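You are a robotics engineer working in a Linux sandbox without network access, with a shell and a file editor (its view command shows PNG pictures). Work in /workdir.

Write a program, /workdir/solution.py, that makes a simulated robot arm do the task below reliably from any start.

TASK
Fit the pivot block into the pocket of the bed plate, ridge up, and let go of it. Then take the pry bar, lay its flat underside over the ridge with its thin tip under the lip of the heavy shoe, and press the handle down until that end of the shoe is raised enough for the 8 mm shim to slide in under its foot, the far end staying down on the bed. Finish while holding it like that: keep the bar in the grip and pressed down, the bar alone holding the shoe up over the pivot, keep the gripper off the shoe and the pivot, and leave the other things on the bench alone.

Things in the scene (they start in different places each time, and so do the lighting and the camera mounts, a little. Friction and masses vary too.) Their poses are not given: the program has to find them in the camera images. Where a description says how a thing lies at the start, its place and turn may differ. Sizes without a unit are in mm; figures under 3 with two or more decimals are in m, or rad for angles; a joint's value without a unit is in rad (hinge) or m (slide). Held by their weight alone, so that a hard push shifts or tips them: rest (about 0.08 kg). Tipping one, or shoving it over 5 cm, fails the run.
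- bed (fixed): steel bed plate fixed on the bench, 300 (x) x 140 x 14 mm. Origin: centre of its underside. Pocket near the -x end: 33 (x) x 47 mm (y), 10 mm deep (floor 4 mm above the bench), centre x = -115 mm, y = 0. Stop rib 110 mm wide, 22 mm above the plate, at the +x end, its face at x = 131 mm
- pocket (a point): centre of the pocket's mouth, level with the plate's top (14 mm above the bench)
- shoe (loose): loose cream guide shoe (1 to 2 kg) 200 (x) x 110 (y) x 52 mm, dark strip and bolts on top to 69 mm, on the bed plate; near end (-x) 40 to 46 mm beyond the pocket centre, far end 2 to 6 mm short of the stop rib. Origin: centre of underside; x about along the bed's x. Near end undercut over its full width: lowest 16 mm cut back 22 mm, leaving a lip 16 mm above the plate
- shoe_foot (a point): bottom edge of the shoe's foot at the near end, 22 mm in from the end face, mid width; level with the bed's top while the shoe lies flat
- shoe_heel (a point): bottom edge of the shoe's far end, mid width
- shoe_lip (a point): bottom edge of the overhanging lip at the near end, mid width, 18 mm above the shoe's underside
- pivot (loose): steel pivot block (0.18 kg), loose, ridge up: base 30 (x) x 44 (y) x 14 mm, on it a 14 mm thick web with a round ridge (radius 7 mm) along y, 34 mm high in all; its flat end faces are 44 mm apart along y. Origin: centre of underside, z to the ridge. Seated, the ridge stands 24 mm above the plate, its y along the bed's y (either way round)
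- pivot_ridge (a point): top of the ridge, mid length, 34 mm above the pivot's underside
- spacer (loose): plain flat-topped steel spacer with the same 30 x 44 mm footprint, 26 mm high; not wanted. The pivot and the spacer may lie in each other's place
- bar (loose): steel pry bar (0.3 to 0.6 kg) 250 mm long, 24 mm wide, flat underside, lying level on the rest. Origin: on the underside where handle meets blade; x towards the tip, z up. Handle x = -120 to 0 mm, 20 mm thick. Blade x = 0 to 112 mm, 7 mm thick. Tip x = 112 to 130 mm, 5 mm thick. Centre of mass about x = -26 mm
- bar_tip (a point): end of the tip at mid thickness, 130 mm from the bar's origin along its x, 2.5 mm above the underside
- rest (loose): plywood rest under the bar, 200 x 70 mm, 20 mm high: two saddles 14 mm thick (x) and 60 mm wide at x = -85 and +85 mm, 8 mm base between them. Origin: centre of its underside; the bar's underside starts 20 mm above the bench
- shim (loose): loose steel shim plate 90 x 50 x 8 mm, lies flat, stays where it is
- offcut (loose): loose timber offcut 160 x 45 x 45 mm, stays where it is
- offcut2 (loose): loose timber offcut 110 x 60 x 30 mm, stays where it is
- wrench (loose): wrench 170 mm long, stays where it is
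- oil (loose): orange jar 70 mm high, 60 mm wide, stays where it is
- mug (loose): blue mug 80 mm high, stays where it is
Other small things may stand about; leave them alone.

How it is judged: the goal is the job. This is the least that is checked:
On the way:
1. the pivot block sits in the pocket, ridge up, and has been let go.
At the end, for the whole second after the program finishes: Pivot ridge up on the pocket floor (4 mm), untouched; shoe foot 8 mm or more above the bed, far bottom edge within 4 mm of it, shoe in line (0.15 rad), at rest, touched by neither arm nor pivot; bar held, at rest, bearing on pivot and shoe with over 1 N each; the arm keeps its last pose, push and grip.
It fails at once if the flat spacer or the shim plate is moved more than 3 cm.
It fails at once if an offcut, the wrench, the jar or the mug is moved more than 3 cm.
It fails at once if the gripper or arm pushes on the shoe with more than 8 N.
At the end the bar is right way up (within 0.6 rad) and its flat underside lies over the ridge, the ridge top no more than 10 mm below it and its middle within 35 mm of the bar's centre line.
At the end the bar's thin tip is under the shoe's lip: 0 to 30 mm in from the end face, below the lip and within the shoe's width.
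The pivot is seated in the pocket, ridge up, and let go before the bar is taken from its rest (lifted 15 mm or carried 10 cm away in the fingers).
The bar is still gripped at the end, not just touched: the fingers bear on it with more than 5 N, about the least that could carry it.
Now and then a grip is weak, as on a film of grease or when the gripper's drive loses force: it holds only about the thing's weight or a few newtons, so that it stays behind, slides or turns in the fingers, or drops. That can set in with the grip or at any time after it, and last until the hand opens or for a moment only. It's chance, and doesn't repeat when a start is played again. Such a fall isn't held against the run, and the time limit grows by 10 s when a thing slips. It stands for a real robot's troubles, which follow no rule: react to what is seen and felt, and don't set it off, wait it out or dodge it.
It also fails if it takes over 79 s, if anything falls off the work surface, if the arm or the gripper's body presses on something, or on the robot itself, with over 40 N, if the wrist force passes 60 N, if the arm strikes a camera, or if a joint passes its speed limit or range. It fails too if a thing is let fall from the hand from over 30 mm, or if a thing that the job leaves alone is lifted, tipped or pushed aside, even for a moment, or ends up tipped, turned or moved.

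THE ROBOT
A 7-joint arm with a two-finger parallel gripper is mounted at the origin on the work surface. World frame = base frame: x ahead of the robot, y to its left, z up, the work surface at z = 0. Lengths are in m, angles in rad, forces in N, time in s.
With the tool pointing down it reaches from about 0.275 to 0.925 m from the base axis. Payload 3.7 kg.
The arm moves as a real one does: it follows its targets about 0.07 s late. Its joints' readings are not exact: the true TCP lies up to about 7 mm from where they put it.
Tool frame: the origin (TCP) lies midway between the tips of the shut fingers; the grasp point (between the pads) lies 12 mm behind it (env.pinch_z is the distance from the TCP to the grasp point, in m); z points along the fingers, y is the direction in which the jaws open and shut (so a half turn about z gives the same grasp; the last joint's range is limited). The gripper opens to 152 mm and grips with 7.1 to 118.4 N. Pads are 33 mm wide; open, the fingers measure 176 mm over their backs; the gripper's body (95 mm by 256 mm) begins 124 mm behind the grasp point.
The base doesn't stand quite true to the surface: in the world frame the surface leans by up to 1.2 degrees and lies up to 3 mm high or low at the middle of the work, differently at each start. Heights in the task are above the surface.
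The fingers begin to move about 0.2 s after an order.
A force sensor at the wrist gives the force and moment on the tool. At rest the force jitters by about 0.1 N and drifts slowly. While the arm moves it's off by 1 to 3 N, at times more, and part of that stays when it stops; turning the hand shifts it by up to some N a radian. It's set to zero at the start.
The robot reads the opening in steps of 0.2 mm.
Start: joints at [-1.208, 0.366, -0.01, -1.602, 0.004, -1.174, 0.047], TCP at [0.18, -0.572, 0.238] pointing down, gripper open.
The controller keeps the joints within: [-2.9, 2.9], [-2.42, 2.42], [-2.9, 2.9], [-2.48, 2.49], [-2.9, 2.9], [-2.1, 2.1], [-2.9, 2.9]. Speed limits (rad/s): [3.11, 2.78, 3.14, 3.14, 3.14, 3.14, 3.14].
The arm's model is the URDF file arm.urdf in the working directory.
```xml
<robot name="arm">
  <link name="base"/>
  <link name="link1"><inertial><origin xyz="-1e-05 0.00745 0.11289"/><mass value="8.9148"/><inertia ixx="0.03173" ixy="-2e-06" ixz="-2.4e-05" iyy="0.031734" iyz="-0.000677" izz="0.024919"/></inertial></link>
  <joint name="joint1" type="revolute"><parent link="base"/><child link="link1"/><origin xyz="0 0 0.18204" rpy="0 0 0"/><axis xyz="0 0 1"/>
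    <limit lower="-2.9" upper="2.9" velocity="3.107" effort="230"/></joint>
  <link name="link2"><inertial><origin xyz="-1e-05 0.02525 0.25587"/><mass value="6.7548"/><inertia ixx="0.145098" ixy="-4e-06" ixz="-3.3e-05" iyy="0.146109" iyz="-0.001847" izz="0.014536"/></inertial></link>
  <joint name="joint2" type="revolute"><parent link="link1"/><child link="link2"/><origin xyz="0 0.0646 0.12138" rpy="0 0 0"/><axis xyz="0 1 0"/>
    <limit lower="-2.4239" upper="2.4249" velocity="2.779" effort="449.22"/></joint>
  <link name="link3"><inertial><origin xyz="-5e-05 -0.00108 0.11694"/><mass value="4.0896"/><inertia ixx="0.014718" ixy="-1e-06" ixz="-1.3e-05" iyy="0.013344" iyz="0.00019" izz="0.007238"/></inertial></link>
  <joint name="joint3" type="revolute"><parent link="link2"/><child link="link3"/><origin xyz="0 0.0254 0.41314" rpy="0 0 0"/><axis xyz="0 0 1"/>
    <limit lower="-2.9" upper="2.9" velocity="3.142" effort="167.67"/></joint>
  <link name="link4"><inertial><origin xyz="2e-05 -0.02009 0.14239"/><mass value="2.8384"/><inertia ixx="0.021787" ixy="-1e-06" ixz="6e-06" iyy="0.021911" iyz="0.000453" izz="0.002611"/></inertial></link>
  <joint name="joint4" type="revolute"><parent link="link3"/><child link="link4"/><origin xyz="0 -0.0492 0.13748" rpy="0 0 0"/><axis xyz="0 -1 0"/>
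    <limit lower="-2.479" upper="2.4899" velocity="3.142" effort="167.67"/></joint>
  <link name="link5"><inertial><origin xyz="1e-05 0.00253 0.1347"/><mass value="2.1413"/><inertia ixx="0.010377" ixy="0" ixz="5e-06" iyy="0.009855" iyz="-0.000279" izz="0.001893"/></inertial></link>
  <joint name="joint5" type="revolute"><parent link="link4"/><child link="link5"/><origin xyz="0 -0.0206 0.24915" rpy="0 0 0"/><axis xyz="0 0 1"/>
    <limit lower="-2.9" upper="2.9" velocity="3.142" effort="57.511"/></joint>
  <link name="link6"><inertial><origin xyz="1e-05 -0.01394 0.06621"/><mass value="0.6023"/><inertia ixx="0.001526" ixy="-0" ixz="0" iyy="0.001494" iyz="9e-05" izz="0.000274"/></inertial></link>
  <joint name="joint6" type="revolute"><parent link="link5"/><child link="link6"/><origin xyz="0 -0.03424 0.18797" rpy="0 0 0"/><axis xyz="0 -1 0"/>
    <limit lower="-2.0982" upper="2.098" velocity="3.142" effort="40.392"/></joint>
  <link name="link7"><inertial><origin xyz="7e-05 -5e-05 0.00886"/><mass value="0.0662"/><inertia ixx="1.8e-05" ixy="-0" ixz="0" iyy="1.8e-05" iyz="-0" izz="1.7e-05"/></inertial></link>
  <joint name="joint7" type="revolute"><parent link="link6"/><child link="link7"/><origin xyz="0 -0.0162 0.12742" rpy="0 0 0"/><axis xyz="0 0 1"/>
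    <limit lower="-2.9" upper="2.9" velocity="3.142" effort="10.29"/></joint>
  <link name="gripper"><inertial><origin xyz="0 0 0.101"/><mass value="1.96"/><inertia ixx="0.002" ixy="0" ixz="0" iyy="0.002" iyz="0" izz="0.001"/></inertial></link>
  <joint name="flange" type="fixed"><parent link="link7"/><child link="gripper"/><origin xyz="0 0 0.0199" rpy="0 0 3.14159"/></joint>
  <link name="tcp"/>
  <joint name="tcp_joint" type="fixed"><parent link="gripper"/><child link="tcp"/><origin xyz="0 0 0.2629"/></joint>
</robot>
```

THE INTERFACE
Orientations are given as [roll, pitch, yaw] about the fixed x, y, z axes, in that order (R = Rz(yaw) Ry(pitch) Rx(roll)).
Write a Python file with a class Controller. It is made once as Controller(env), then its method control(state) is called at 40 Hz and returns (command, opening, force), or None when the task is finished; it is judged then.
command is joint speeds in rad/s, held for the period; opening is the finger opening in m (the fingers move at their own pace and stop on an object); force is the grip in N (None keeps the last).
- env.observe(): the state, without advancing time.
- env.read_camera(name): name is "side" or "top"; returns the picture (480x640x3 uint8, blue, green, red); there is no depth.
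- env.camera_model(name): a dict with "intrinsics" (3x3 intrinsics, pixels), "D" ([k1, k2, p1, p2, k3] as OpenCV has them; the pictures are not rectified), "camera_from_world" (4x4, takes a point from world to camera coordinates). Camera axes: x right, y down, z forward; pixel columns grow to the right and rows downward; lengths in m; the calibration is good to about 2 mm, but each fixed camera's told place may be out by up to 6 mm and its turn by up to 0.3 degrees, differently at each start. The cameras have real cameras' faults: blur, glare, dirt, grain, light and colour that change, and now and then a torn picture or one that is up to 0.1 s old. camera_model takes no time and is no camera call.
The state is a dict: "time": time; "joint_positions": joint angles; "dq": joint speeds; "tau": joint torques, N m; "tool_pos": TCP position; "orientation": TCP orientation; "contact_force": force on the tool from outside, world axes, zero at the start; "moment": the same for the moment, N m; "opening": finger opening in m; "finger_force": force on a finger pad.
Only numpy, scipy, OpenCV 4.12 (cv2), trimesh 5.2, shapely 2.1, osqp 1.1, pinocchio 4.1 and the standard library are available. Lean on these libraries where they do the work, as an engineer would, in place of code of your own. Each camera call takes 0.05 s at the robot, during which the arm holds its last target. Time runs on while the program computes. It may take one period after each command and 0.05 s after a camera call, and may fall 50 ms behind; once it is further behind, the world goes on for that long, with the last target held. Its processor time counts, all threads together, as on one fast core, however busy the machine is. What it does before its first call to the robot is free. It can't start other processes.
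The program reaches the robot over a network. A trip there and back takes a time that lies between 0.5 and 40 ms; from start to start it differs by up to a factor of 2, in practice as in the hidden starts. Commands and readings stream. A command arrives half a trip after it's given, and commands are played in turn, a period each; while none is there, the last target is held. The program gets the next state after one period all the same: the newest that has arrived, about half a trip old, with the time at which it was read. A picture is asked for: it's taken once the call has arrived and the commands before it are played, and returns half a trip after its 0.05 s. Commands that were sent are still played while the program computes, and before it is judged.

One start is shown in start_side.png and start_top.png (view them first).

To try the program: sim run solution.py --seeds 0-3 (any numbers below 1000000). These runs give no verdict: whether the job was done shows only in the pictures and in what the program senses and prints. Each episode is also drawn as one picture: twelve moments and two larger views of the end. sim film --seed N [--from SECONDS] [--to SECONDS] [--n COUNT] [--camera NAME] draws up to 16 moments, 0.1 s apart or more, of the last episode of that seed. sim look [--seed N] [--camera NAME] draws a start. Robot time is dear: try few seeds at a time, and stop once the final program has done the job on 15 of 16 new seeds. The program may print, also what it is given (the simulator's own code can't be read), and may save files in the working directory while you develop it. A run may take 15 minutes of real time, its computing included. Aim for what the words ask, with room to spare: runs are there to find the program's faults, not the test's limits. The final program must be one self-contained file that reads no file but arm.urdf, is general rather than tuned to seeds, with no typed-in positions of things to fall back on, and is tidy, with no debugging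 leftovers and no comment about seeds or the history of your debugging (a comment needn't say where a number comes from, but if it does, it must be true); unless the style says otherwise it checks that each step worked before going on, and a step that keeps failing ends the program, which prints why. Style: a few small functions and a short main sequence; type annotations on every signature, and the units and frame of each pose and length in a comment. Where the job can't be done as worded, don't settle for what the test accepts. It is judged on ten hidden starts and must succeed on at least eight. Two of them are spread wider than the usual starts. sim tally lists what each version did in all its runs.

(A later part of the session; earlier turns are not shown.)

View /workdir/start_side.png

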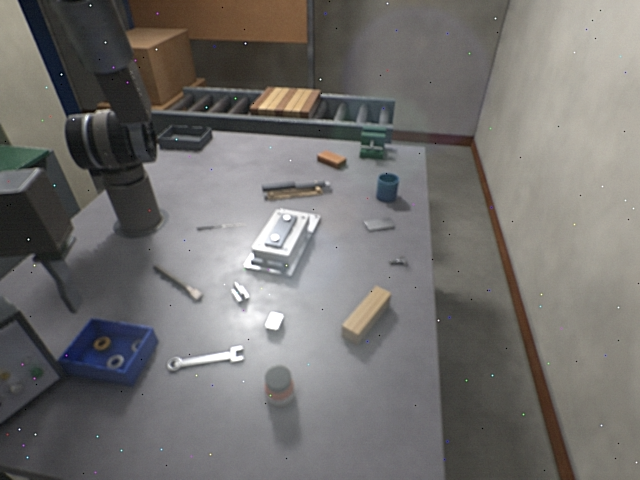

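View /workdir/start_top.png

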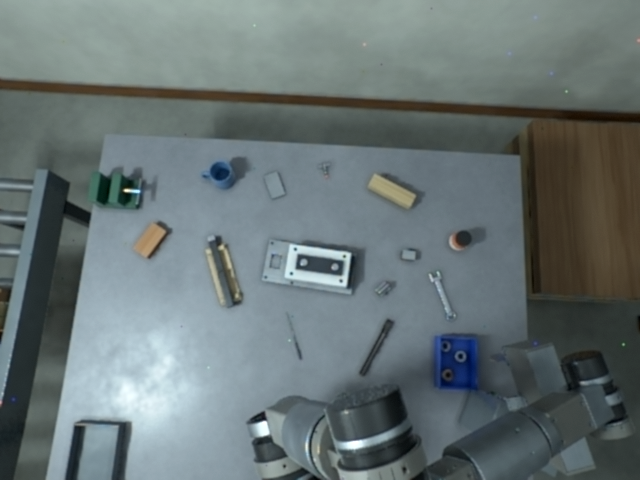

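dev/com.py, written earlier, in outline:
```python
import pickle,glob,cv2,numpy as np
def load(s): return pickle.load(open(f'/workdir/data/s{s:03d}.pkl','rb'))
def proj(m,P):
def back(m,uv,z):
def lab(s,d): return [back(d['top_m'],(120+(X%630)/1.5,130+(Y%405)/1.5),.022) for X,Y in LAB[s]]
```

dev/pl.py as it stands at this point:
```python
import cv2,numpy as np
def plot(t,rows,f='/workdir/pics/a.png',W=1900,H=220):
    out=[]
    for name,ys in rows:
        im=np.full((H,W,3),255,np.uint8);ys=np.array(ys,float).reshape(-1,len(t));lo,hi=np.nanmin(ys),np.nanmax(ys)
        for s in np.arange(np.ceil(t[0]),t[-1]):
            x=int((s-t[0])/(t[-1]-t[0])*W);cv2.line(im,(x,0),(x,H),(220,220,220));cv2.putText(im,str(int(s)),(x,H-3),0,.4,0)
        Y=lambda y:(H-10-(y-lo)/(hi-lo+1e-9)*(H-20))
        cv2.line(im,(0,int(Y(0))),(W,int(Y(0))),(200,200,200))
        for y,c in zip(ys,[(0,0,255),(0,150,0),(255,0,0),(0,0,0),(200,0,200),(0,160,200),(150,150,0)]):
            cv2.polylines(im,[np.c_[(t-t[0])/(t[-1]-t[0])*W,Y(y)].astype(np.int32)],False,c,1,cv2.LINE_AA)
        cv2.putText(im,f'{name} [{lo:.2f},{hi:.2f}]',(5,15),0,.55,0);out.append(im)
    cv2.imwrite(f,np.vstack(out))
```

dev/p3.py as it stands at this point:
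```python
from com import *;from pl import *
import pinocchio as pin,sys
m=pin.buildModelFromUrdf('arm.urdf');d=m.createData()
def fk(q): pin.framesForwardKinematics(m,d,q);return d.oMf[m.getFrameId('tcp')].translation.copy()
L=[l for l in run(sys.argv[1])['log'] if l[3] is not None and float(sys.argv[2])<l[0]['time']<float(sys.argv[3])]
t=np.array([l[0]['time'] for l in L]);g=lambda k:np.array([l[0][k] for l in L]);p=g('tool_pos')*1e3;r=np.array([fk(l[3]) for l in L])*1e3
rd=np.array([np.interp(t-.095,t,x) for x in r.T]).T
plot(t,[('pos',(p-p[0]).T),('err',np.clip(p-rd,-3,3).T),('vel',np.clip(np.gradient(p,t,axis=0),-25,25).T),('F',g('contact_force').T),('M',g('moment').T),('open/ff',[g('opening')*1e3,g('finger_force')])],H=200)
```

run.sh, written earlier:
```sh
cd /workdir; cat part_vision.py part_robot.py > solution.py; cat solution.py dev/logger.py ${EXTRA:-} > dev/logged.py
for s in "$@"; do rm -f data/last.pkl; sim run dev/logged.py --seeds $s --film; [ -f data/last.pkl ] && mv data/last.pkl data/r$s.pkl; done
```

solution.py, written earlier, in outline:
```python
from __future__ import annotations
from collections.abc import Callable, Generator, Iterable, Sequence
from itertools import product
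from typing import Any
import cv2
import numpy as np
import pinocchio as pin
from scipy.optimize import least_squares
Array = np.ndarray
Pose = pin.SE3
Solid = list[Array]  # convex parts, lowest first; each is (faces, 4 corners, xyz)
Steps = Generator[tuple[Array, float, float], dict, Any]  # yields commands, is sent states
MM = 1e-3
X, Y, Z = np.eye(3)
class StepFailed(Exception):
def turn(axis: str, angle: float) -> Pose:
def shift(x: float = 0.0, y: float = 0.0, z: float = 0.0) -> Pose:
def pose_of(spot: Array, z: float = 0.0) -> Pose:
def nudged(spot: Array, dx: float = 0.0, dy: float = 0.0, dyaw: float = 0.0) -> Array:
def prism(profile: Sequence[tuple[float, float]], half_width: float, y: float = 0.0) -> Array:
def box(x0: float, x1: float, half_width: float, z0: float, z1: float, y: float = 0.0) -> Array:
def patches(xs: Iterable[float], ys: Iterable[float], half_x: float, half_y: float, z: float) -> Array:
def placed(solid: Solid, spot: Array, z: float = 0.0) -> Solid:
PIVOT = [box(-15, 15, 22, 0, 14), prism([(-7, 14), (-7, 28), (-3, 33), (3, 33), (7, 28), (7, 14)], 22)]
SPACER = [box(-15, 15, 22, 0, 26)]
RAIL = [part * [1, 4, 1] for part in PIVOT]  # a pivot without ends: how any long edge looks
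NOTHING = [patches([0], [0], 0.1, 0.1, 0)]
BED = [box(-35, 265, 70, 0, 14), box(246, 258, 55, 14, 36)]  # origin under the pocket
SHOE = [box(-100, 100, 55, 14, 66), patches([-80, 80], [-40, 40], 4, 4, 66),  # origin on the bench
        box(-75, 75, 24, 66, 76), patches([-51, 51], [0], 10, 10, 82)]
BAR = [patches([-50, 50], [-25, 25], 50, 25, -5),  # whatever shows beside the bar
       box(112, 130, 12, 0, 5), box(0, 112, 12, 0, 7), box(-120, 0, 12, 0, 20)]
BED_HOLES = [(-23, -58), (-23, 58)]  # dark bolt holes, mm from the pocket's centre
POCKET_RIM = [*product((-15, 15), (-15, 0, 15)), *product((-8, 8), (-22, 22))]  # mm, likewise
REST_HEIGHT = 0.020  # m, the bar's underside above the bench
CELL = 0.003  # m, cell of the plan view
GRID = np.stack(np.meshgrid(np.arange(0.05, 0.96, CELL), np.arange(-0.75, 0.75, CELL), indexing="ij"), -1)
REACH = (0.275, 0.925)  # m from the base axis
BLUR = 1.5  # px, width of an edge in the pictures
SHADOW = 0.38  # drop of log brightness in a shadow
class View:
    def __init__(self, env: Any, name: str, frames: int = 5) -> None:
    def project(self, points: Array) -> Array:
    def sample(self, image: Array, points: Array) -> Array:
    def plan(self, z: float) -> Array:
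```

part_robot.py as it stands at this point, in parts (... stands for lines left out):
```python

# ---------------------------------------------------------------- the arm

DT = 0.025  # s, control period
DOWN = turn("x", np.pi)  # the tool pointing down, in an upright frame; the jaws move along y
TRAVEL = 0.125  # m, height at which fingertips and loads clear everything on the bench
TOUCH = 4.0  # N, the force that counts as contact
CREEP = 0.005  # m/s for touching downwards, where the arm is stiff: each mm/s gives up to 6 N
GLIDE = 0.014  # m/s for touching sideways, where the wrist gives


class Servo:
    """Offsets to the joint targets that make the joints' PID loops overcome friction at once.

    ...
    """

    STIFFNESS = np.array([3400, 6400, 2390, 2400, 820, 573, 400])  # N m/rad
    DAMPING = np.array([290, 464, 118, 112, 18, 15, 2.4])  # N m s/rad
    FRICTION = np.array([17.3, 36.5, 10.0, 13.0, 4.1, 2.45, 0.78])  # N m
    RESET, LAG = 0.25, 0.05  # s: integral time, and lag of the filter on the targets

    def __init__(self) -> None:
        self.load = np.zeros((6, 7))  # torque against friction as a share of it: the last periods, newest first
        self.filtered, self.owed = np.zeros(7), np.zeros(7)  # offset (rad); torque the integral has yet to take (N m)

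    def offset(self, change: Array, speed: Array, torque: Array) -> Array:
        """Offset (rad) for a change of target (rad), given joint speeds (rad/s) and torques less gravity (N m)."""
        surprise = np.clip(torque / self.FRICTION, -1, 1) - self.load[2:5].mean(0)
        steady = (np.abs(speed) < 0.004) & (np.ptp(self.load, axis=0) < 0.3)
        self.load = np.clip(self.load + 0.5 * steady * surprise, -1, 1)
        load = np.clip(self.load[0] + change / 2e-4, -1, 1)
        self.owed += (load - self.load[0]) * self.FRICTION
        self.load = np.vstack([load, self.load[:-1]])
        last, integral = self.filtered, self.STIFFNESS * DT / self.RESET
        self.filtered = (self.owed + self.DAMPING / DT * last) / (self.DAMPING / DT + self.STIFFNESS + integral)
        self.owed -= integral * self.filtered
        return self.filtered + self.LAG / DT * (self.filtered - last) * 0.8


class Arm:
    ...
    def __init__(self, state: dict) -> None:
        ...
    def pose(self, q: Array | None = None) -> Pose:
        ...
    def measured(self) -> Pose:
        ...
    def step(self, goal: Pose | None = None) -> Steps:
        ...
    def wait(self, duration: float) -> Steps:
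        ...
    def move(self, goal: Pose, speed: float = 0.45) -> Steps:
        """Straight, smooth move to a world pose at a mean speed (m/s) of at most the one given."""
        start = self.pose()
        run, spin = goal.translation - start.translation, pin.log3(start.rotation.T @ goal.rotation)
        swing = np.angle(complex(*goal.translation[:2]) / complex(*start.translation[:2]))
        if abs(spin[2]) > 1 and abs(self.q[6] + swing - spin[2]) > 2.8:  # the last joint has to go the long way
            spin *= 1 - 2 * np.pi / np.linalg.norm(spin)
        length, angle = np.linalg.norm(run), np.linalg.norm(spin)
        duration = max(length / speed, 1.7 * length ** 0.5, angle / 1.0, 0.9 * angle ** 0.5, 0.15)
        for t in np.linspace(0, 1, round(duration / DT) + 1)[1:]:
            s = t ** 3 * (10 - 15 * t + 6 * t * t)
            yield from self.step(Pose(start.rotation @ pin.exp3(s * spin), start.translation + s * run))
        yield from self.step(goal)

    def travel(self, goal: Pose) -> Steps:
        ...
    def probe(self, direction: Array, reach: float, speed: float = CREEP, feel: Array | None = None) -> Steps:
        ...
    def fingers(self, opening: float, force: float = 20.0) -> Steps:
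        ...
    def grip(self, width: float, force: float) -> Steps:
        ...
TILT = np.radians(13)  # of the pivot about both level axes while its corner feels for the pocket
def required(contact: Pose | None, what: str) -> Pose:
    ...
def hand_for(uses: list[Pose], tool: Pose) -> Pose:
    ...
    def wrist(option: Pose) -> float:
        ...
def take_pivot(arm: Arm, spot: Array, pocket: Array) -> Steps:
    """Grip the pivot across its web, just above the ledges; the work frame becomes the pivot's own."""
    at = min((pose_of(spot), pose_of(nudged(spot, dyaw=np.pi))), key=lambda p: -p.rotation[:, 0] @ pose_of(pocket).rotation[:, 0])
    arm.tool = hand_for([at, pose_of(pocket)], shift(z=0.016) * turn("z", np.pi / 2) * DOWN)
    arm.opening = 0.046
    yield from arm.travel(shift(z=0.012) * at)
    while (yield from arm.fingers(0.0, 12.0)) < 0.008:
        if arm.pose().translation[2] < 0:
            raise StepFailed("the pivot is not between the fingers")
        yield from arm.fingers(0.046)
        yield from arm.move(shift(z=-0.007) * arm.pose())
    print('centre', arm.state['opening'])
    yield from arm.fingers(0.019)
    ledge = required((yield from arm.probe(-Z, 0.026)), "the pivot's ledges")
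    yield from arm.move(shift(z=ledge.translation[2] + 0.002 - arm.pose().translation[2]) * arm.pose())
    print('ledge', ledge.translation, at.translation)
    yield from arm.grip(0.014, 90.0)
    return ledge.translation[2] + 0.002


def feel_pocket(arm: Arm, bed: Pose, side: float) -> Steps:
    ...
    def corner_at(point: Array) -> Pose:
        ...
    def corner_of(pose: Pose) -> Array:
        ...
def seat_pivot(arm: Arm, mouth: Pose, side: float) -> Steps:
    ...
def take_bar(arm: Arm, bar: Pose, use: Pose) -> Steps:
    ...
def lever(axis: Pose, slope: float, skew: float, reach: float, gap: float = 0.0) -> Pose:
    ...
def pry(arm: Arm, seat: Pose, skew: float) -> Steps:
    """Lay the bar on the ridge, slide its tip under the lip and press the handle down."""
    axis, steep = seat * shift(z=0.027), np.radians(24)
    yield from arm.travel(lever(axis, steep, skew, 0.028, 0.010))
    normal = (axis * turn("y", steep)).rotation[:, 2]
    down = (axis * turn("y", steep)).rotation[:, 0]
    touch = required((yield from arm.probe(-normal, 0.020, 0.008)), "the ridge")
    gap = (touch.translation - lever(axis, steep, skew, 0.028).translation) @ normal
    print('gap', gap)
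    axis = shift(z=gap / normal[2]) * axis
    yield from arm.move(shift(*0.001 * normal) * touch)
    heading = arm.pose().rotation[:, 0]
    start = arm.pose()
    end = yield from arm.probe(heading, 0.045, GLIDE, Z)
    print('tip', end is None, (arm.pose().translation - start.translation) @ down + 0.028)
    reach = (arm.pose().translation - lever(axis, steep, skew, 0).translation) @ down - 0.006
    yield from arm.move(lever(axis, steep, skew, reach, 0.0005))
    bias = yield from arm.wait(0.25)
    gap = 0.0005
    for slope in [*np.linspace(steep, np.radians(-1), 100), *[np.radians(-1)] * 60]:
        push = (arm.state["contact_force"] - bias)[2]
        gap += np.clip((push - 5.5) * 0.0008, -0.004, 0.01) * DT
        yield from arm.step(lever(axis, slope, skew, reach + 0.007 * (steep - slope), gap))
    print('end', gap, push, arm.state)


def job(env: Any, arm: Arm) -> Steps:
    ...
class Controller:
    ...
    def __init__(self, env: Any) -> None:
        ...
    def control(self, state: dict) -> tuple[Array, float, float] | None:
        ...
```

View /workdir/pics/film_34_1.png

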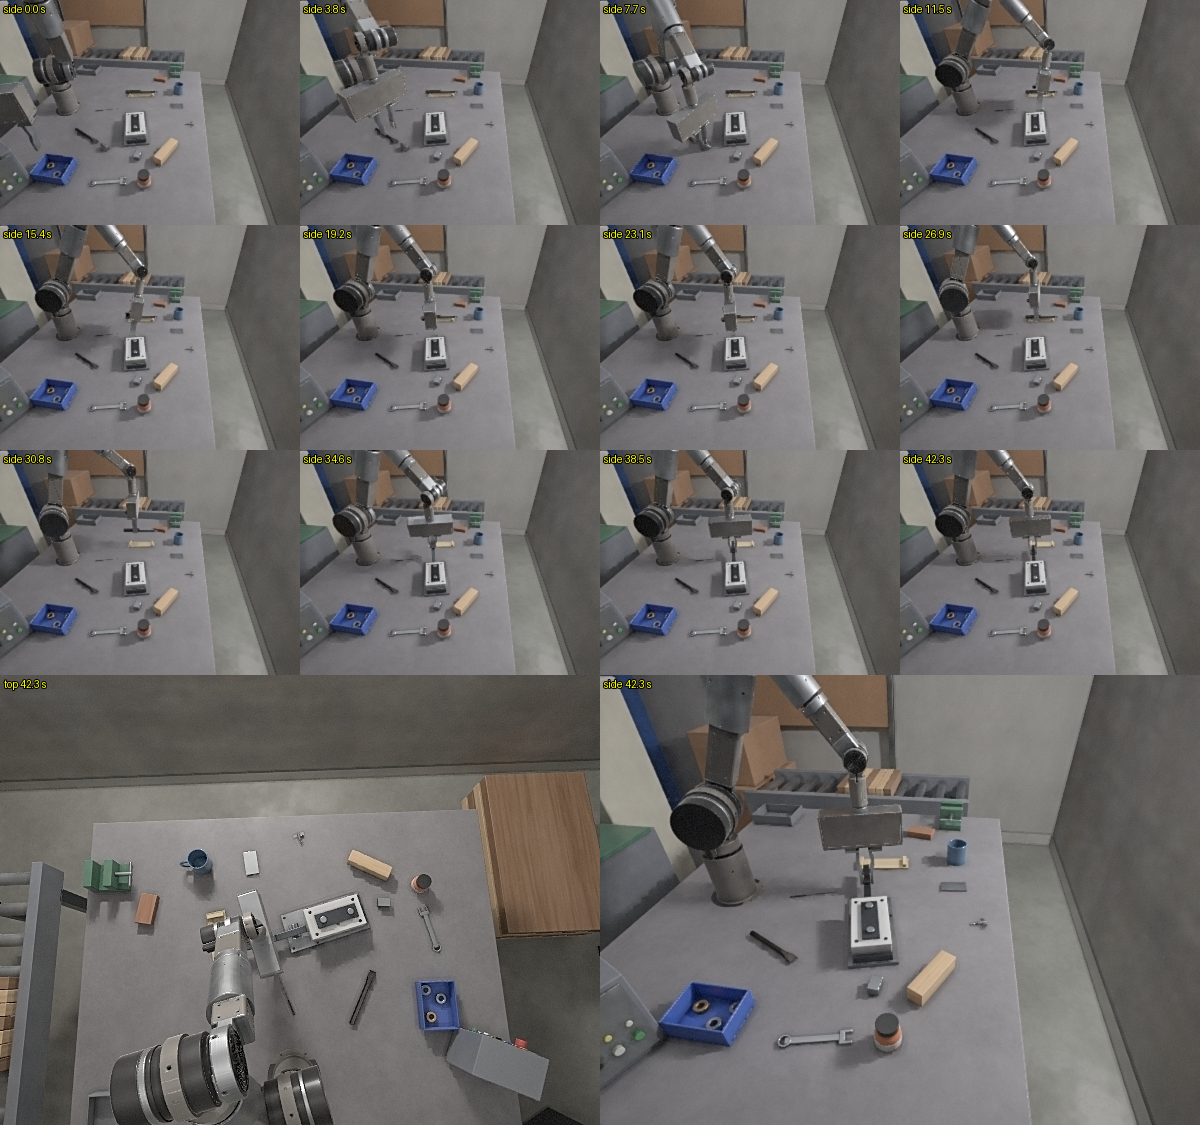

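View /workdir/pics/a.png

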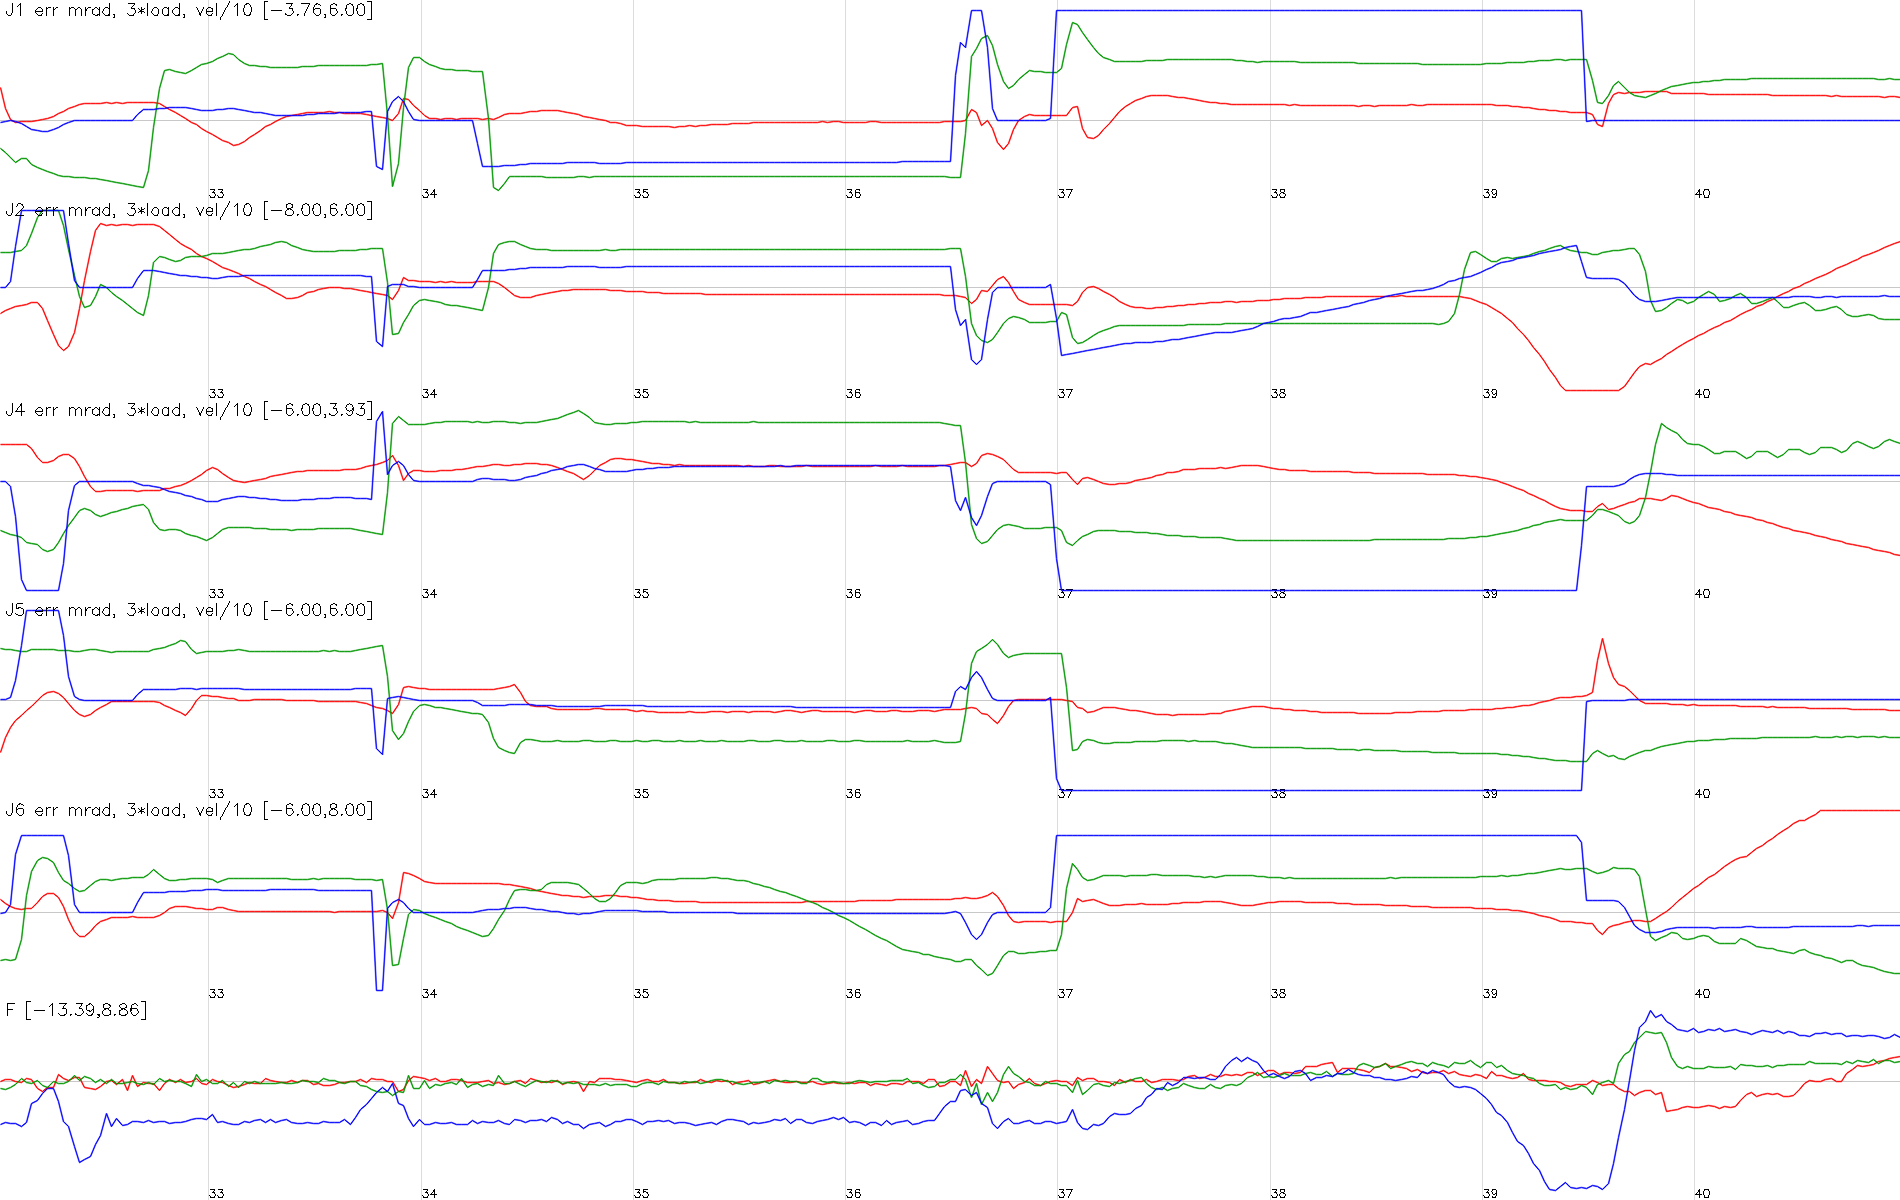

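```bash
cd /workdir; cat > dev/p5.py <<'E'
import sys;sys.path.insert(0,'/workdir')
from com import *;from pl import *
from solution import *
from scipy.signal import lfilter
m=pin.buildModelFromUrdf('arm.urdf');d=m.createData()
L=[l for l in run(sys.argv[1])['log'] if l[3] is not None]
t=np.array([l[0]['time'] for l in L]);g=lambda k:np.array([l[0][k] for l in L]);q=g('joint_positions');dq=g('dq');r=np.array([l[3] for l in L])
tau=g('tau')-np.array([pin.computeGeneralizedGravity(m,d,x).copy() for x in q])
S=Servo();ch=np.diff(np.vstack([q[0],r]),axis=0);off=np.array([S.offset(c,v,T) for c,v,T in zip(ch,dq,tau)]);sent=r+off
w=(t>float(sys.argv[2]))&(t<float(sys.argv[3]));rows=[]
for j in(1,3,5):
    tt=np.arange(t[0],t[-1],.001);rr=np.interp(tt-.035,t,sent[:,j]);a=np.exp(-.001/.05);rr=lfilter([1-a],[1,-a],rr-rr[0])+rr[0]
    e=np.interp(t,tt,rr)-q[:,j];v=np.interp(t,tt,np.gradient(rr,tt))
    I=tau[:,j]-S.STIFFNESS[j]*e-S.DAMPING[j]*(v-dq[:,j])
    rows+=[(f'J{j+1} e, off',[np.clip(e[w]*1e3,-10,10),off[w,j]*1e3]),('tau, I',np.clip([tau[w,j]/S.FRICTION[j],I[w]/S.FRICTION[j]],-3,3))]
plot(t[w],rows,H=200)
E
python3 dev/p5.py 1 30 42
```

View /workdir/pics/a.png

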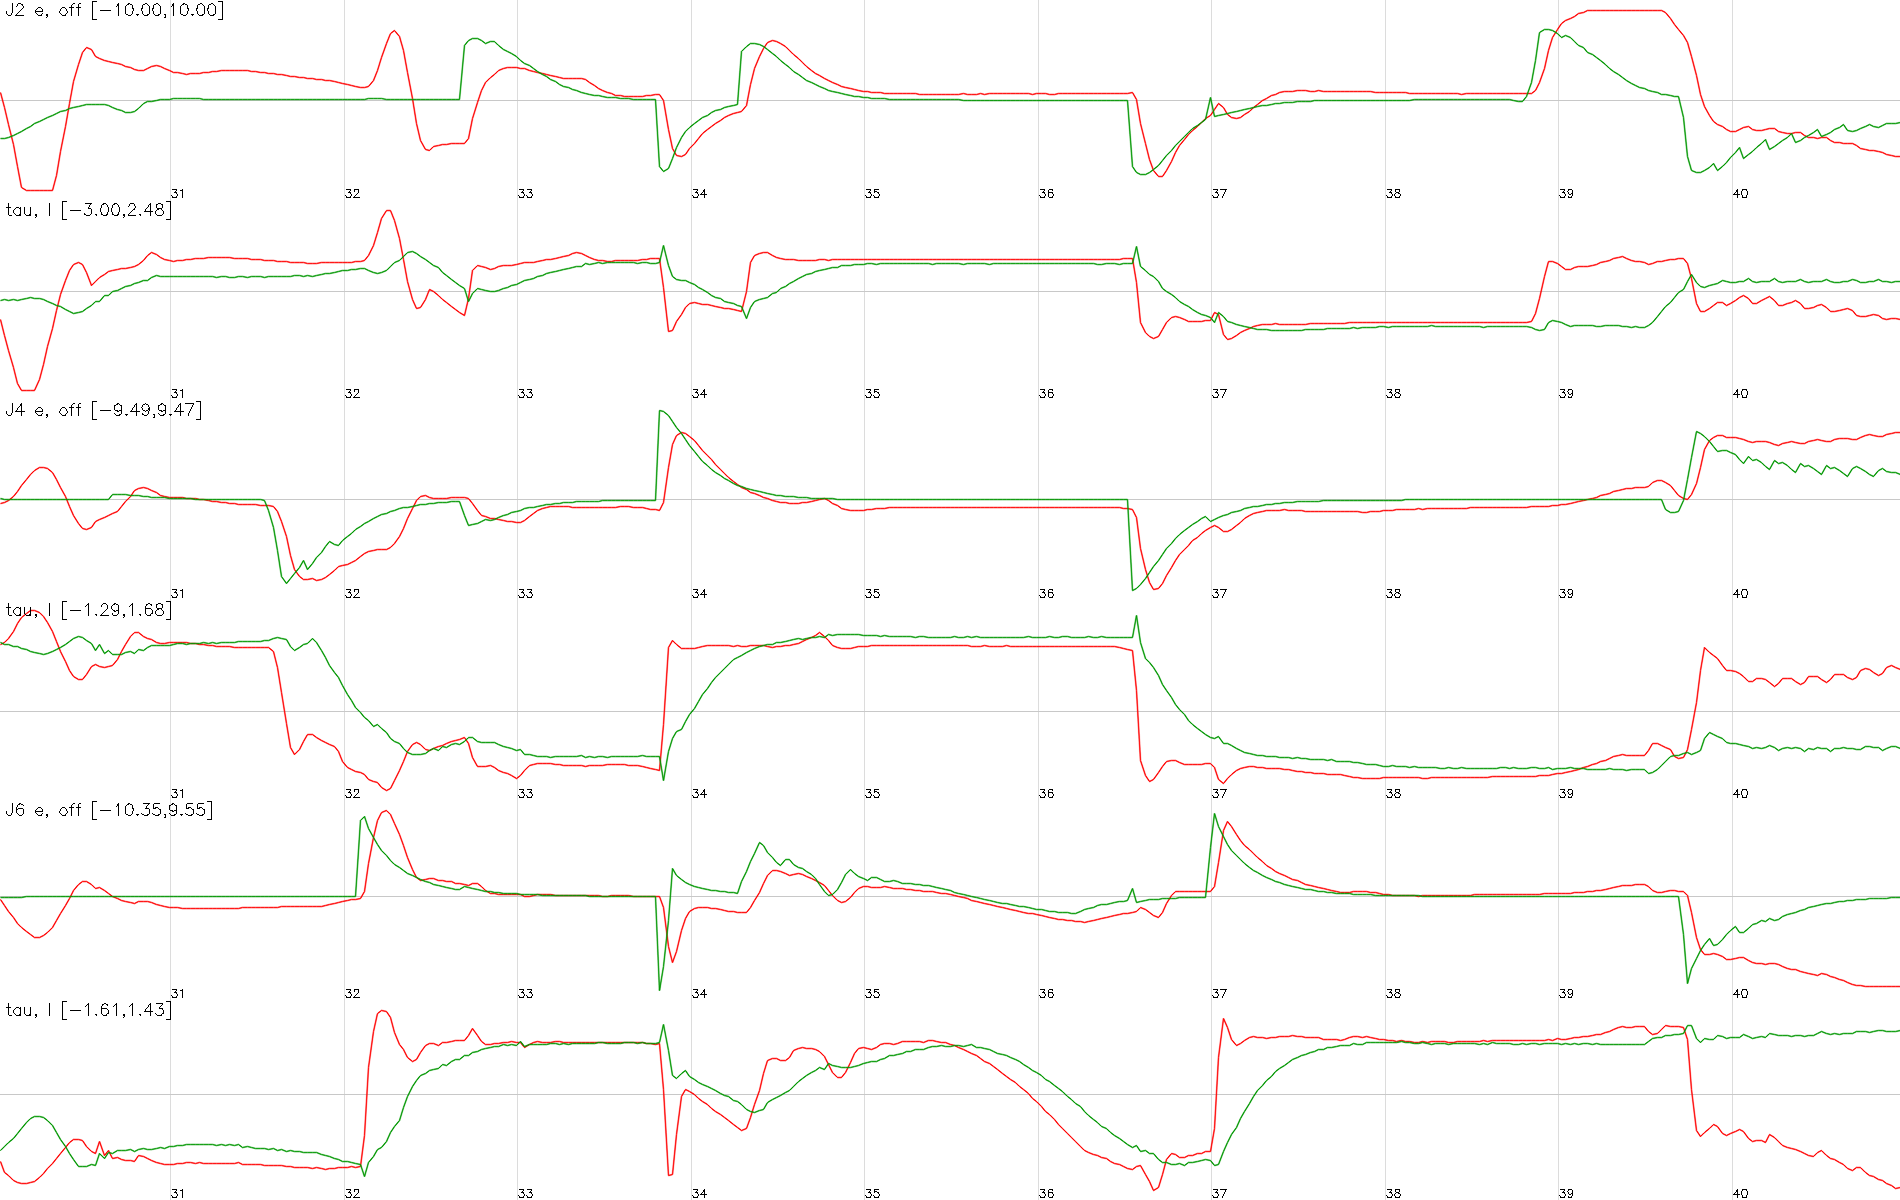

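```bash
cd /workdir; cat > dev/p6.py <<'E'
exec(open('dev/p5.py').read().split("w=(t>")[0])
np.set_printoptions(precision=1,suppress=True,linewidth=200)
E=[];I=[]
for j in range(7):
    tt=np.arange(t[0],t[-1],.001);rr=np.interp(tt-.035,t,sent[:,j]);a=np.exp(-.001/.05);rr=lfilter([1-a],[1,-a],rr-rr[0])+rr[0]
    e=np.interp(t,tt,rr)-q[:,j]+[0,-.00066,0,.00077,0,0,0][j];v=np.interp(t,tt,np.gradient(rr,tt))
    E.append(e);I.append((tau[:,j]-S.STIFFNESS[j]*e-S.DAMPING[j]*(v-dq[:,j]))/S.STIFFNESS[j])
E=np.array(E).T;I=np.array(I).T;F=g('contact_force');J=[0,1,3,4,5]
for i in range(0,len(t)-5,4):
  if any(a<t[i]<b for a,b in((30,32.8),(36.9,40.3))):
    print(f'{t[i]:.2f}','e',E[i:i+5,J].mean(0)*1e3,'dI',(I[i+4,J]-I[i,J])*2.5*1e3,'I',I[i,J]*1e3,'v',np.abs(dq[i+2]).max().round(2),'F',F[i+2])
E
python3 dev/p6.py 1
```

```text
30.04 e [ 0.5 -5.8  1.3 -1.  -2.3] dI [ 0.6  0.2 -0.9 -0.8  3.3] I [ 2.4 -0.8  5.3 -4.  -3.8] v 0.17 F [ 0.9  1.6 -7.7]
30.14 e [  1.1 -13.3   3.3  -1.6  -4.1] dI [ 0.4  0.2 -1.2 -0.1  2.2] I [ 2.6 -0.7  4.9 -4.3 -2.4] v 0.58 F [ -1.4   1.3 -10.6]
30.24 e [  1.6 -12.7   3.8  -1.6  -3.8] dI [-0.3 -2.7  0.8  0.1 -2.9] I [ 2.8 -0.6  4.5 -4.3 -1.6] v 0.78 F [ 0.1  1.  -4.8]
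30.34 e [ 1.8 -3.7  1.1 -0.8 -1. ] dI [ 0.1 -3.5  2.4 -0.1 -5. ] I [ 2.6 -1.7  4.8 -4.3 -2.7] v 0.58 F [ 0.6  2.3 -1. ]
30.44 e [ 1.8  3.9 -1.9 -0.6  1.3] dI [ 1.4  3.2 -1.1 -0.7 -0.8] I [ 2.7 -3.1  5.8 -4.3 -4.7] v 0.17 F [ 1.5  1.5 -0.2]
30.54 e [-0.5  4.1 -1.4  3.2  0.8] dI [-2.9  4.5 -1.5  4.2  2.1] I [ 3.2 -1.8  5.3 -4.6 -5. ] v 0.02 F [-0.4  0.3 -4.3]
30.64 e [-5.8  3.4 -0.3  7.3 -0.2] dI [-0.7  3.9 -0.6  4.5  0.4] I [ 2.1 -0.   4.7 -2.9 -4.2] v 0.06 F [-0.2  2.  -5.1]
30.74 e [-8.4  2.8  1.5  5.7 -0.7] dI [-4.7  2.4  0.6  4.2  0.3] I [ 1.8  1.5  4.5 -1.2 -4. ] v 0.15 F [-0.5  1.5 -4.3]
30.84 e [-9.   2.9  1.7  4.4 -0.7] dI [-3.6  2.   1.   1.7  0.1] I [-0.1  2.5  4.7  0.5 -3.9] v 0.29 F [-0.5  2.4 -3.6]
30.94 e [-8.8  2.7  1.1  4.3 -1.2] dI [ 1.1 -0.2  0.4 -0.7  0.4] I [-1.5  3.3  5.2  1.2 -3.9] v 0.43 F [ 1.   1.  -5.4]
31.04 e [-9.1  2.3  0.9  4.7 -1.3] dI [ 0.4  0.   0.  -0.4  0.2] I [-1.1  3.2  5.3  0.9 -3.7] v 0.57 F [ 1.   2.5 -5.4]
31.14 e [-9.5  2.4  0.8  5.  -1.3] dI [ 0.5  0.1  0.2 -0.1 -0.1] I [-0.9  3.2  5.3  0.8 -3.6] v 0.7 F [ 0.8  2.4 -4.8]
31.24 e [-9.2  2.6  0.5  5.1 -1.3] dI [-0.4 -0.4  0.2  0.2  0. ] I [-0.7  3.3  5.4  0.7 -3.7] v 0.79 F [ 0.8  2.5 -4.4]
31.34 e [-8.2  2.6  0.3  5.  -1.3] dI [-0.9  0.   0.   0.4 -0.3] I [-0.9  3.1  5.5  0.8 -3.6] v 0.82 F [-0.3  1.4 -3.4]
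31.44 e [-6.5  2.5  0.2  4.9 -1.2] dI [-1.6  0.1  0.3  0.7 -0.4] I [-1.3  3.1  5.5  0.9 -3.8] v 0.79 F [ 0.4  0.6 -4.9]
31.54 e [-4.4  2.3 -0.3  4.7 -1.2] dI [-2.   0.3  0.5  0.8 -0.1] I [-1.9  3.2  5.6  1.2 -3.9] v 0.7 F [ 1.5 -0.3 -6.1]
31.64 e [-2.1  2.  -4.7  4.4 -1.1] dI [-2.1  0.3 -2.1  0.7 -0.4] I [-2.7  3.3  5.8  1.6 -4. ] v 0.56 F [-0.4 -2.1 -6. ]
31.74 e [-0.1  1.7 -7.6  4.  -1.1] dI [-1.6  0.1  1.3  0.8 -0.1] I [-3.5  3.4  4.9  1.8 -4.1] v 0.4 F [ 0.2 -2.  -4.4]
31.84 e [ 1.4  1.5 -7.3  3.3 -1. ] dI [-0.1  1.5 -6.8  3.5 -1.2] I [-4.1  3.4  5.5  2.1 -4.2] v 0.23 F [ 0.7 -1.3 -5.6]
31.94 e [ 1.8  1.2 -6.2  1.9 -0.6] dI [ 1.2  1.3 -6.3  2.3 -0.7] I [-4.2  4.   2.7  3.5 -4.6] v 0.09 F [-0.2 -1.2 -5.2]
32.04 e [ 0.9  0.8 -5.2  1.   0.6] dI [ 1.9 -0.5 -4.3  0.8 -0. ] I [-3.7  4.5  0.2  4.4 -4.9] v 0.02 F [-0.  -0.3 -5.2]
32.14 e [-0.4  2.9 -4.5  0.8  7.5] dI [ 0.1  0.2 -2.7 -0.4  3.8] I [-2.9  4.3 -1.5  4.8 -4.9] v 0.09 F [-0.8  0.1 -2.3]
32.24 e [-1.3  6.1 -3.6  0.9  7.8] dI [-1.   5.9 -3.7  0.9  6.1] I [-2.8  4.4 -2.6  4.6 -3.4] v 0.36 F [ 0.9 -0.3 -2.4]
32.34 e [-1.7 -0.3 -0.3  0.4  3.4] dI [-1.2 -0.2 -1.2  1.1  5.8] I [-3.2  6.7 -4.1  5.  -1. ] v 0.22 F [  0.5   0.1 -10. ]
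32.44 e [-1.6 -5.8  1.1  0.1  1.9] dI [-1.6 -4.8  0.9 -0.1  1.2] I [-3.7  6.7 -4.6  5.4  1.3] v 0.01 F [-0.5  0.2 -6.7]
32.54 e [-1.4 -5.6  1.   0.1  1.6] dI [-1.5 -6.2  1.6 -0.   1.7] I [-4.3  4.8 -4.2  5.3  1.8] v 0.0 F [ 0.3 -0.2 -5.4]
32.64 e [-0.9 -4.8  0.9  0.1  1.4] dI [-1.6 -4.9  1.3 -0.1  1.3] I [-4.9  2.3 -3.6  5.3  2.5] v 0.0 F [-0.1 -0.3 -5.1]
32.74 e [ 3.1 -0.1 -0.6  0.4  1. ] dI [ 5.7  1.1 -1.2  0.3  0.9] I [-5.6  0.3 -3.1  5.3  3.1] v 0.03 F [-0.2  0.1 -5. ]
36.94 e [ 2.8 -2.2 -2.3  1.7  1.3] dI [ 0.1  0.5 -1.1  4.8 -0.7] I [ 2.3 -3.3 -2.5  3.  -4.8] v 0.0 F [ 0.1 -0.2 -5.1]
37.04 e [ 3.6 -2.  -2.3 -5.3  6.8] dI [ 5.3 -4.9 -2.6 -7.7  6.6] I [ 2.3 -3.1 -3.   4.9 -5.1] v 0.16 F [ 0.5  0.2 -5.1]
37.14 e [ 3.1 -2.2 -1.3 -5.8  5.7] dI [ 2.3 -1.6 -1.4 -5.5  5.7] I [ 4.5 -5.1 -4.   1.8 -2.4] v 0.18 F [-0.  -0.2 -5.4]
37.24 e [ 1.2 -0.8 -0.5 -3.9  3.9] dI [ 1.3 -1.  -0.4 -3.9  3.7] I [ 5.4 -5.7 -4.6 -0.4 -0.1] v 0.19 F [ 0.2 -0.3 -4. ]
37.34 e [ 0.   0.1 -0.3 -2.4  2.6] dI [ 0.7 -0.2 -0.2 -2.4  2.5] I [ 5.9 -6.1 -4.8 -1.9  1.3] v 0.2 F [ 0.1  0.5 -3. ]
37.44 e [-0.4  0.3 -0.3 -1.5  1.7] dI [-0.6  0.6 -0.2 -1.4  1.5] I [ 6.2 -6.2 -4.8 -2.9  2.3] v 0.21 F [ 0.2 -0.7 -1. ]
37.54 e [-0.4  0.3 -0.4 -0.9  1.1] dI [-0.4  0.1 -0.3 -0.9  0.9] I [ 6.  -5.9 -4.9 -3.5  2.9] v 0.22 F [ 0.3 -0.2  0.5]
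37.64 e [-0.2  0.3 -0.4 -0.7  0.7] dI [-0.4  0.4 -0.4 -0.6  0.6] I [ 5.8 -5.9 -5.1 -3.8  3.3] v 0.22 F [ 0.5 -0.8  0.5]
37.74 e [-0.1  0.3 -0.5 -0.6  0.5] dI [-0.2  0.1 -0.1 -0.3  0.3] I [ 5.6 -5.8 -5.2 -4.1  3.5] v 0.23 F [ 0.9 -0.5  1.8]
37.84 e [-0.1  0.3 -0.5 -0.8  0.5] dI [-0.3  0.4 -0.5 -0.6  0.2] I [ 5.6 -5.7 -5.3 -4.2  3.6] v 0.24 F [1.1 0.5 3. ]
37.94 e [-0.   0.2 -0.4 -0.7  0.3] dI [-0.1  0.3 -0.3 -0.6  0.1] I [ 5.4 -5.5 -5.5 -4.5  3.7] v 0.25 F [1.4 0.6 0.8]
38.04 e [-0.   0.1 -0.3 -0.5  0.1] dI [-0.3  0.1 -0.2 -0.3 -0.1] I [ 5.4 -5.4 -5.6 -4.7  3.8] v 0.26 F [1.2 0.7 0.6]
38.14 e [ 0.   0.1 -0.2 -0.5  0.1] dI [ 0.2 -0.2 -0.1 -0.5 -0.2] I [ 5.3 -5.4 -5.7 -4.8  3.8] v 0.27 F [1.9 1.1 0.1]
38.24 e [ 0.   0.  -0.2 -0.4  0.1] dI [-0.3  0.2 -0.1 -0.   0. ] I [ 5.4 -5.5 -5.7 -5.   3.7] v 0.28 F [2.3 0.6 0.7]
38.34 e [ 0.1  0.  -0.1 -0.4  0.1] dI [ 0.2  0.1  0.  -0.2 -0.1] I [ 5.2 -5.4 -5.8 -5.   3.7] v 0.29 F [1.7 1.  1.1]
38.44 e [ 0.1  0.  -0.1 -0.4  0.1] dI [-0.2 -0.  -0.2 -0.3 -0.1] I [ 5.3 -5.4 -5.8 -5.1  3.7] v 0.3 F [1.8 1.8 0.6]
38.54 e [ 0.   0.  -0.  -0.5  0.2] dI [0.  0.  0.1 0.2 0.1] I [ 5.2 -5.4 -5.9 -5.2  3.6] v 0.31 F [1.8 1.9 0.2]
38.64 e [ 0.   0.1 -0.  -0.6  0.2] dI [-0.2  0.2  0.2  0.3 -0.1] I [ 5.2 -5.4 -5.8 -5.2  3.7] v 0.32 F [1.5 2.2 0.6]
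38.74 e [-0.   0.   0.  -0.7  0.2] dI [ 0.2 -0.8 -0.   0.   0.1] I [ 5.2 -5.3 -5.7 -5.   3.6] v 0.33 F [1.2 2.1 1.1]
38.84 e [-0.   1.9  0.1 -0.8  0.3] dI [-0.   2.5 -0.1  0.1  0. ] I [ 5.2 -5.7 -5.8 -5.   3.7] v 0.34 F [ 0.9  2.2 -0.7]
38.94 e [-0.   6.8  0.2 -0.9  0.3] dI [ 0.  -0.8 -0.1  0.1  0. ] I [ 5.2 -4.7 -5.8 -5.   3.7] v 0.35 F [ 0.8  1.8 -1.5]
39.04 e [ 0.   8.6  0.5 -1.1  0.4] dI [ 0.  -0.6 -0.1  0.1 -0. ] I [ 5.2 -5.  -5.8 -4.9  3.7] v 0.36 F [ 0.7  2.  -4.1]
39.14 e [ 0.1  9.4  0.9 -1.3  0.6] dI [-0.1 -0.2 -0.1  0.2 -0.2] I [ 5.2 -5.3 -5.9 -4.9  3.7] v 0.37 F [ 1.1  0.8 -7.9]
39.24 e [ 0.2 10.1  1.5 -1.6  0.9] dI [-0.   0.1 -0.   0.2  0. ] I [ 5.2 -5.4 -5.9 -4.9  3.6] v 0.38 F [  0.1  -0.4 -12.3]
39.34 e [ 0.3 10.9  1.9 -1.9  1.2] dI [-0.1 -0.3 -0.   0.1 -0. ] I [ 5.2 -5.3 -5.9 -4.8  3.6] v 0.4 F [ -0.5  -0.8 -12.5]
39.44 e [ 0.1 10.7  2.2 -1.7  1.1] dI [ 2.9  1.9 -0.6 -3.   1.1] I [ 5.1 -5.4 -6.  -4.7  3.6] v 0.4 F [ -0.4  -0.7 -13.2]
39.54 e [-1.9  9.5  2.6 -0.1  0.6] dI [-2.5  8.6  3.5 -0.6  0.6] I [ 6.3 -4.7 -6.2 -5.9  4. ] v 0.07 F [ -0.3   0.1 -12.6]
39.64 e [-2.2  7.1  1.4 -0.1  0.5] dI [-2.5  9.1  0.9 -0.1  1.7] I [ 5.3 -1.2 -4.8 -6.2  4.3] v 0.03 F [-1.2  3.7  0.1]
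39.74 e [-2.   2.1  3.   0.5 -3.7] dI [-0.3 -2.8  3.2  0.1 -2.3] I [ 4.3  2.4 -4.4 -6.2  4.9] v 0.0 F [-1.1  6.1  8.9]
39.84 e [-1.5 -2.8  7.1  1.1 -6.5] dI [-0.5  3.2 -0.  -0.1  0.4] I [ 4.2  1.3 -3.1 -6.2  4. ] v 0.01 F [-3.5  3.   7. ]
39.94 e [-1.  -3.9  7.4  1.5 -6.9] dI [-0.1 -0.6 -1.3 -0.1 -0.2] I [ 4.   2.6 -3.1 -6.2  4.2] v 0.0 F [-3.2  1.6  6.5]
40.04 e [-0.6 -3.9  7.   1.8 -7.1] dI [ 0.4 -0.2 -0.6 -0.   0. ] I [ 4.   2.3 -3.7 -6.2  4.1] v 0.0 F [-3.1  1.8  6.4]
40.14 e [-0.4 -4.   6.8  1.9 -7.5] dI [-0.4  1.7 -0.  -0.   0.5] I [ 4.1  2.2 -3.9 -6.2  4.1] v 0.0 F [-3.   1.5  6.4]
40.24 e [-0.3 -4.2  6.7  2.  -7.7] dI [ 0.2 -1.4 -0.2 -0.1 -0.3] I [ 4.   2.9 -3.9 -6.2  4.3] v 0.0 F [-1.8  1.8  6.1]
```

```bash
cd /workdir; python3 - <<'E'
s=open('part_robot.py').read()
s=s.replace("""        last, integral = self.filtered, self.STIFFNESS * DT / self.RESET
""","""        last, integral = self.filtered, self.STIFFNESS * DT / self.RESET * (np.abs(speed).max() < self.FREEZE)
""").replace("""
    def __init__(self) -> None:
        self.load""","""    FREEZE = 0.3  # rad/s: the integrals stand still while any joint turns faster

    def __init__(self) -> None:
        self.load""")
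s=s.replace("1.7 * length ** 0.5","2.1 * length ** 0.5").replace("0.9 * angle ** 0.5, 0.15","1.2 * angle ** 0.5, 0.15").replace("CREEP = 0.005","CREEP = 0.007").replace("0.046\n","0.054\n").replace("fingers(0.046)","fingers(0.054)")
a=s.index("    gap = 0.0005\n");b=s.index("def job")
s=s[:a]+'''    gap, flat = 0.0005, np.radians(-1)
    for slope in np.interp(np.arange(0, 4.6, DT), [0, 0.4, 4.2], [steep, steep, flat]):
        push = (arm.state["contact_force"] - bias)[2]
        gap += np.clip((push - 5.5) * 0.0003, -0.003, 0.005) * DT
        yield from arm.step(lever(axis, slope, skew, reach + 0.007 * (steep - slope), gap))
    for _ in range(60):
        if (arm.state["contact_force"] - bias)[2] > 7:
            break
        yield from arm.step(shift(z=-0.002 * DT) * arm.pose())
    print('end', gap, (yield from arm.wait(0.3)) - bias, (yield from arm.wait(1.2)) - bias, arm.state['moment'], axis.actInv(arm.measured()*shift(x=.13)).translation)


'''+s[b:]
open('part_robot.py','w').write(s)
E
cat > dev/cal.py <<'E'

_f=Arm.fingers
def fingers(self,o,f=20.):
    if o==0.024:
        yield from self.move(shift(z=.003)*self.pose());P=self.pose();r=[]
        for d in(X,-X,Y,-Y):
            c=yield from self.probe(P.rotation@d,.007,.005)
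            r.append(P.actInv(c.translation)@np.abs(d)*1e3 if c is not None else np.nan)
            yield from self.move(P)
        print('CAL',np.round(r,2),'centre',np.round([(r[0]+r[1])/2,(r[2]+r[3])/2],2))
        yield from self.probe(-Z,.008)
    return (yield from _f(self,o,f))
Arm.fingers=fingers
E
EXTRA=dev/cal.py bash dev/run.sh 0 2 3 4 | grep -v -e CAND -e '^1 run' -e printed;python3 dev/p3.py 0 30 70
```

```text
seed 0: ran (48.63 s, 1.41 s of it while the program computed)
  peaks (forces smoothed over 0.04 s; joint_speed as a share of its limit): {'wrist_N': 11.86, 'joint_speed': 0.6}
    centre 0.01375
    ledge [ 0.5504 -0.3955  0.001 ] [ 0.5501 -0.3958  0.    ]
    plate 0.005947924780338291 dip [-0.0041  0.0035  0.0019]
    walls [-0.0121  0.0036  0.0023] [-0.008   0.0239  0.003 ]
    seat 0.008287438995788536 [ 0.0005  0.0003 -0.0083]
    CAL [ 1.53 -1.47  2.07 -0.96] centre [0.03 0.55]
    offset [-0.0071 -0.0021  0.0091] t 26.9083
    rest [0.4368 0.3894 0.0227] [0.4365 0.3895 0.0291]
    gap 0.0017821597720505636
    tip False 0.05820634425352653
    end -0.0009971337338353567 [-1.7424  0.3015  8.3093] [-1.2885 -1.1309  1.1426] [ 0.1376  0.3551 -0.1629] [0.0505 0.0236 0.0078]
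seed 0 drawn, picture: /workdir/pics/film_35_0.png
seed 2: ran (47.77 s, 1.25 s of it while the program computed)
  peaks (forces smoothed over 0.04 s; joint_speed as a share of its limit): {'wrist_N': 11.32, 'joint_speed': 0.56}
    centre 0.01325
    ledge [ 0.5792 -0.2985 -0.0021] [ 0.579  -0.2987  0.    ]
    plate 0.00422672625695375 dip [-0.0037  0.0035  0.0002]
    walls [-0.0115  0.0035  0.0005] [-0.007   0.0243  0.0014]
    seat 0.007918118911863604 [-0.0004 -0.0001 -0.0079]
    CAL [ 1.09 -1.96  1.79 -1.23] centre [-0.43  0.28]
    offset [-0.0086 -0.0017  0.0062] t 27.3417
    rest [0.5244 0.2921 0.0191] [0.5245 0.2917 0.0262]
    gap 0.0009302615534205035
    tip False 0.05951871639000139
    end -0.0008453655384913778 [-0.301   0.202   7.4842] [-0.4298 -0.1599  6.8678] [-0.1736  0.2655 -0.0067] [ 0.0546 -0.0072  0.0075]
seed 2 drawn, picture: /workdir/pics/film_36_2.png
seed 3: ran (52.31 s, 1.83 s of it while the program computed)
  peaks (forces smoothed over 0.04 s; joint_speed as a share of its limit): {'wrist_N': 9.08, 'joint_speed': 0.7}
    centre 0.0135
    ledge [ 0.5718 -0.2646 -0.0019] [ 0.5716 -0.265   0.    ]
    plate -0.0009452875533585096 dip [-0.0044  0.0033 -0.0049]
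    walls [-0.0207  0.0032 -0.0048] [-0.0163  0.0307 -0.0039]
    seat 0.008461250454318293 [ 0.0002  0.     -0.0085]
    CAL [ 2.66 -0.36  1.91 -1.06] centre [1.15 0.43]
    offset [0.0009 0.005  0.0006] t 30.9833
    rest [0.4485 0.3617 0.012 ] [0.4487 0.3613 0.0206]
    gap -0.0017335291129525455
    tip False 0.0611370985321263
    end 6.857478846634282e-05 [-2.1792  0.9613  9.1323] [-2.0775  1.0881  9.355 ] [-0.4448  0.3947 -0.2075] [0.0564 0.001  0.008 ]
seed 3 drawn, picture: /workdir/pics/film_37_3.png
seed 4: ran (47.69 s, 2.25 s of it while the program computed)
  peaks (forces smoothed over 0.04 s; joint_speed as a share of its limit): {'wrist_N': 13.1, 'joint_speed': 0.4}
    centre 0.014
    ledge [ 0.495  -0.285   0.0066] [ 0.495  -0.2849  0.    ]
    plate 0.003187451557002185 dip [-0.0036  0.0039 -0.0008]
    walls [-0.0191  0.0039 -0.0006] [-0.0147  0.0215  0.0003]
    seat 0.010723293132944439 [ 0.0005  0.0003 -0.0107]
    CAL [ 1.61 -1.33  1.05 -1.96] centre [ 0.14 -0.45]
    offset [0.0028 0.0023 0.0068] t 27.5417
    rest [0.5326 0.317  0.0175] [0.5322 0.3177 0.0268]
    gap 0.0015281437836503309
    tip False 0.05330839328635875
    end -0.0011870059731860904 [0.3625 0.0484 8.0488] [-1.2004 -2.226   1.0106] [ 0.0045  0.2513 -0.0818] [0.0508 0.0008 0.0075]
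seed 4 drawn, picture: /workdir/pics/film_38_4.png
```

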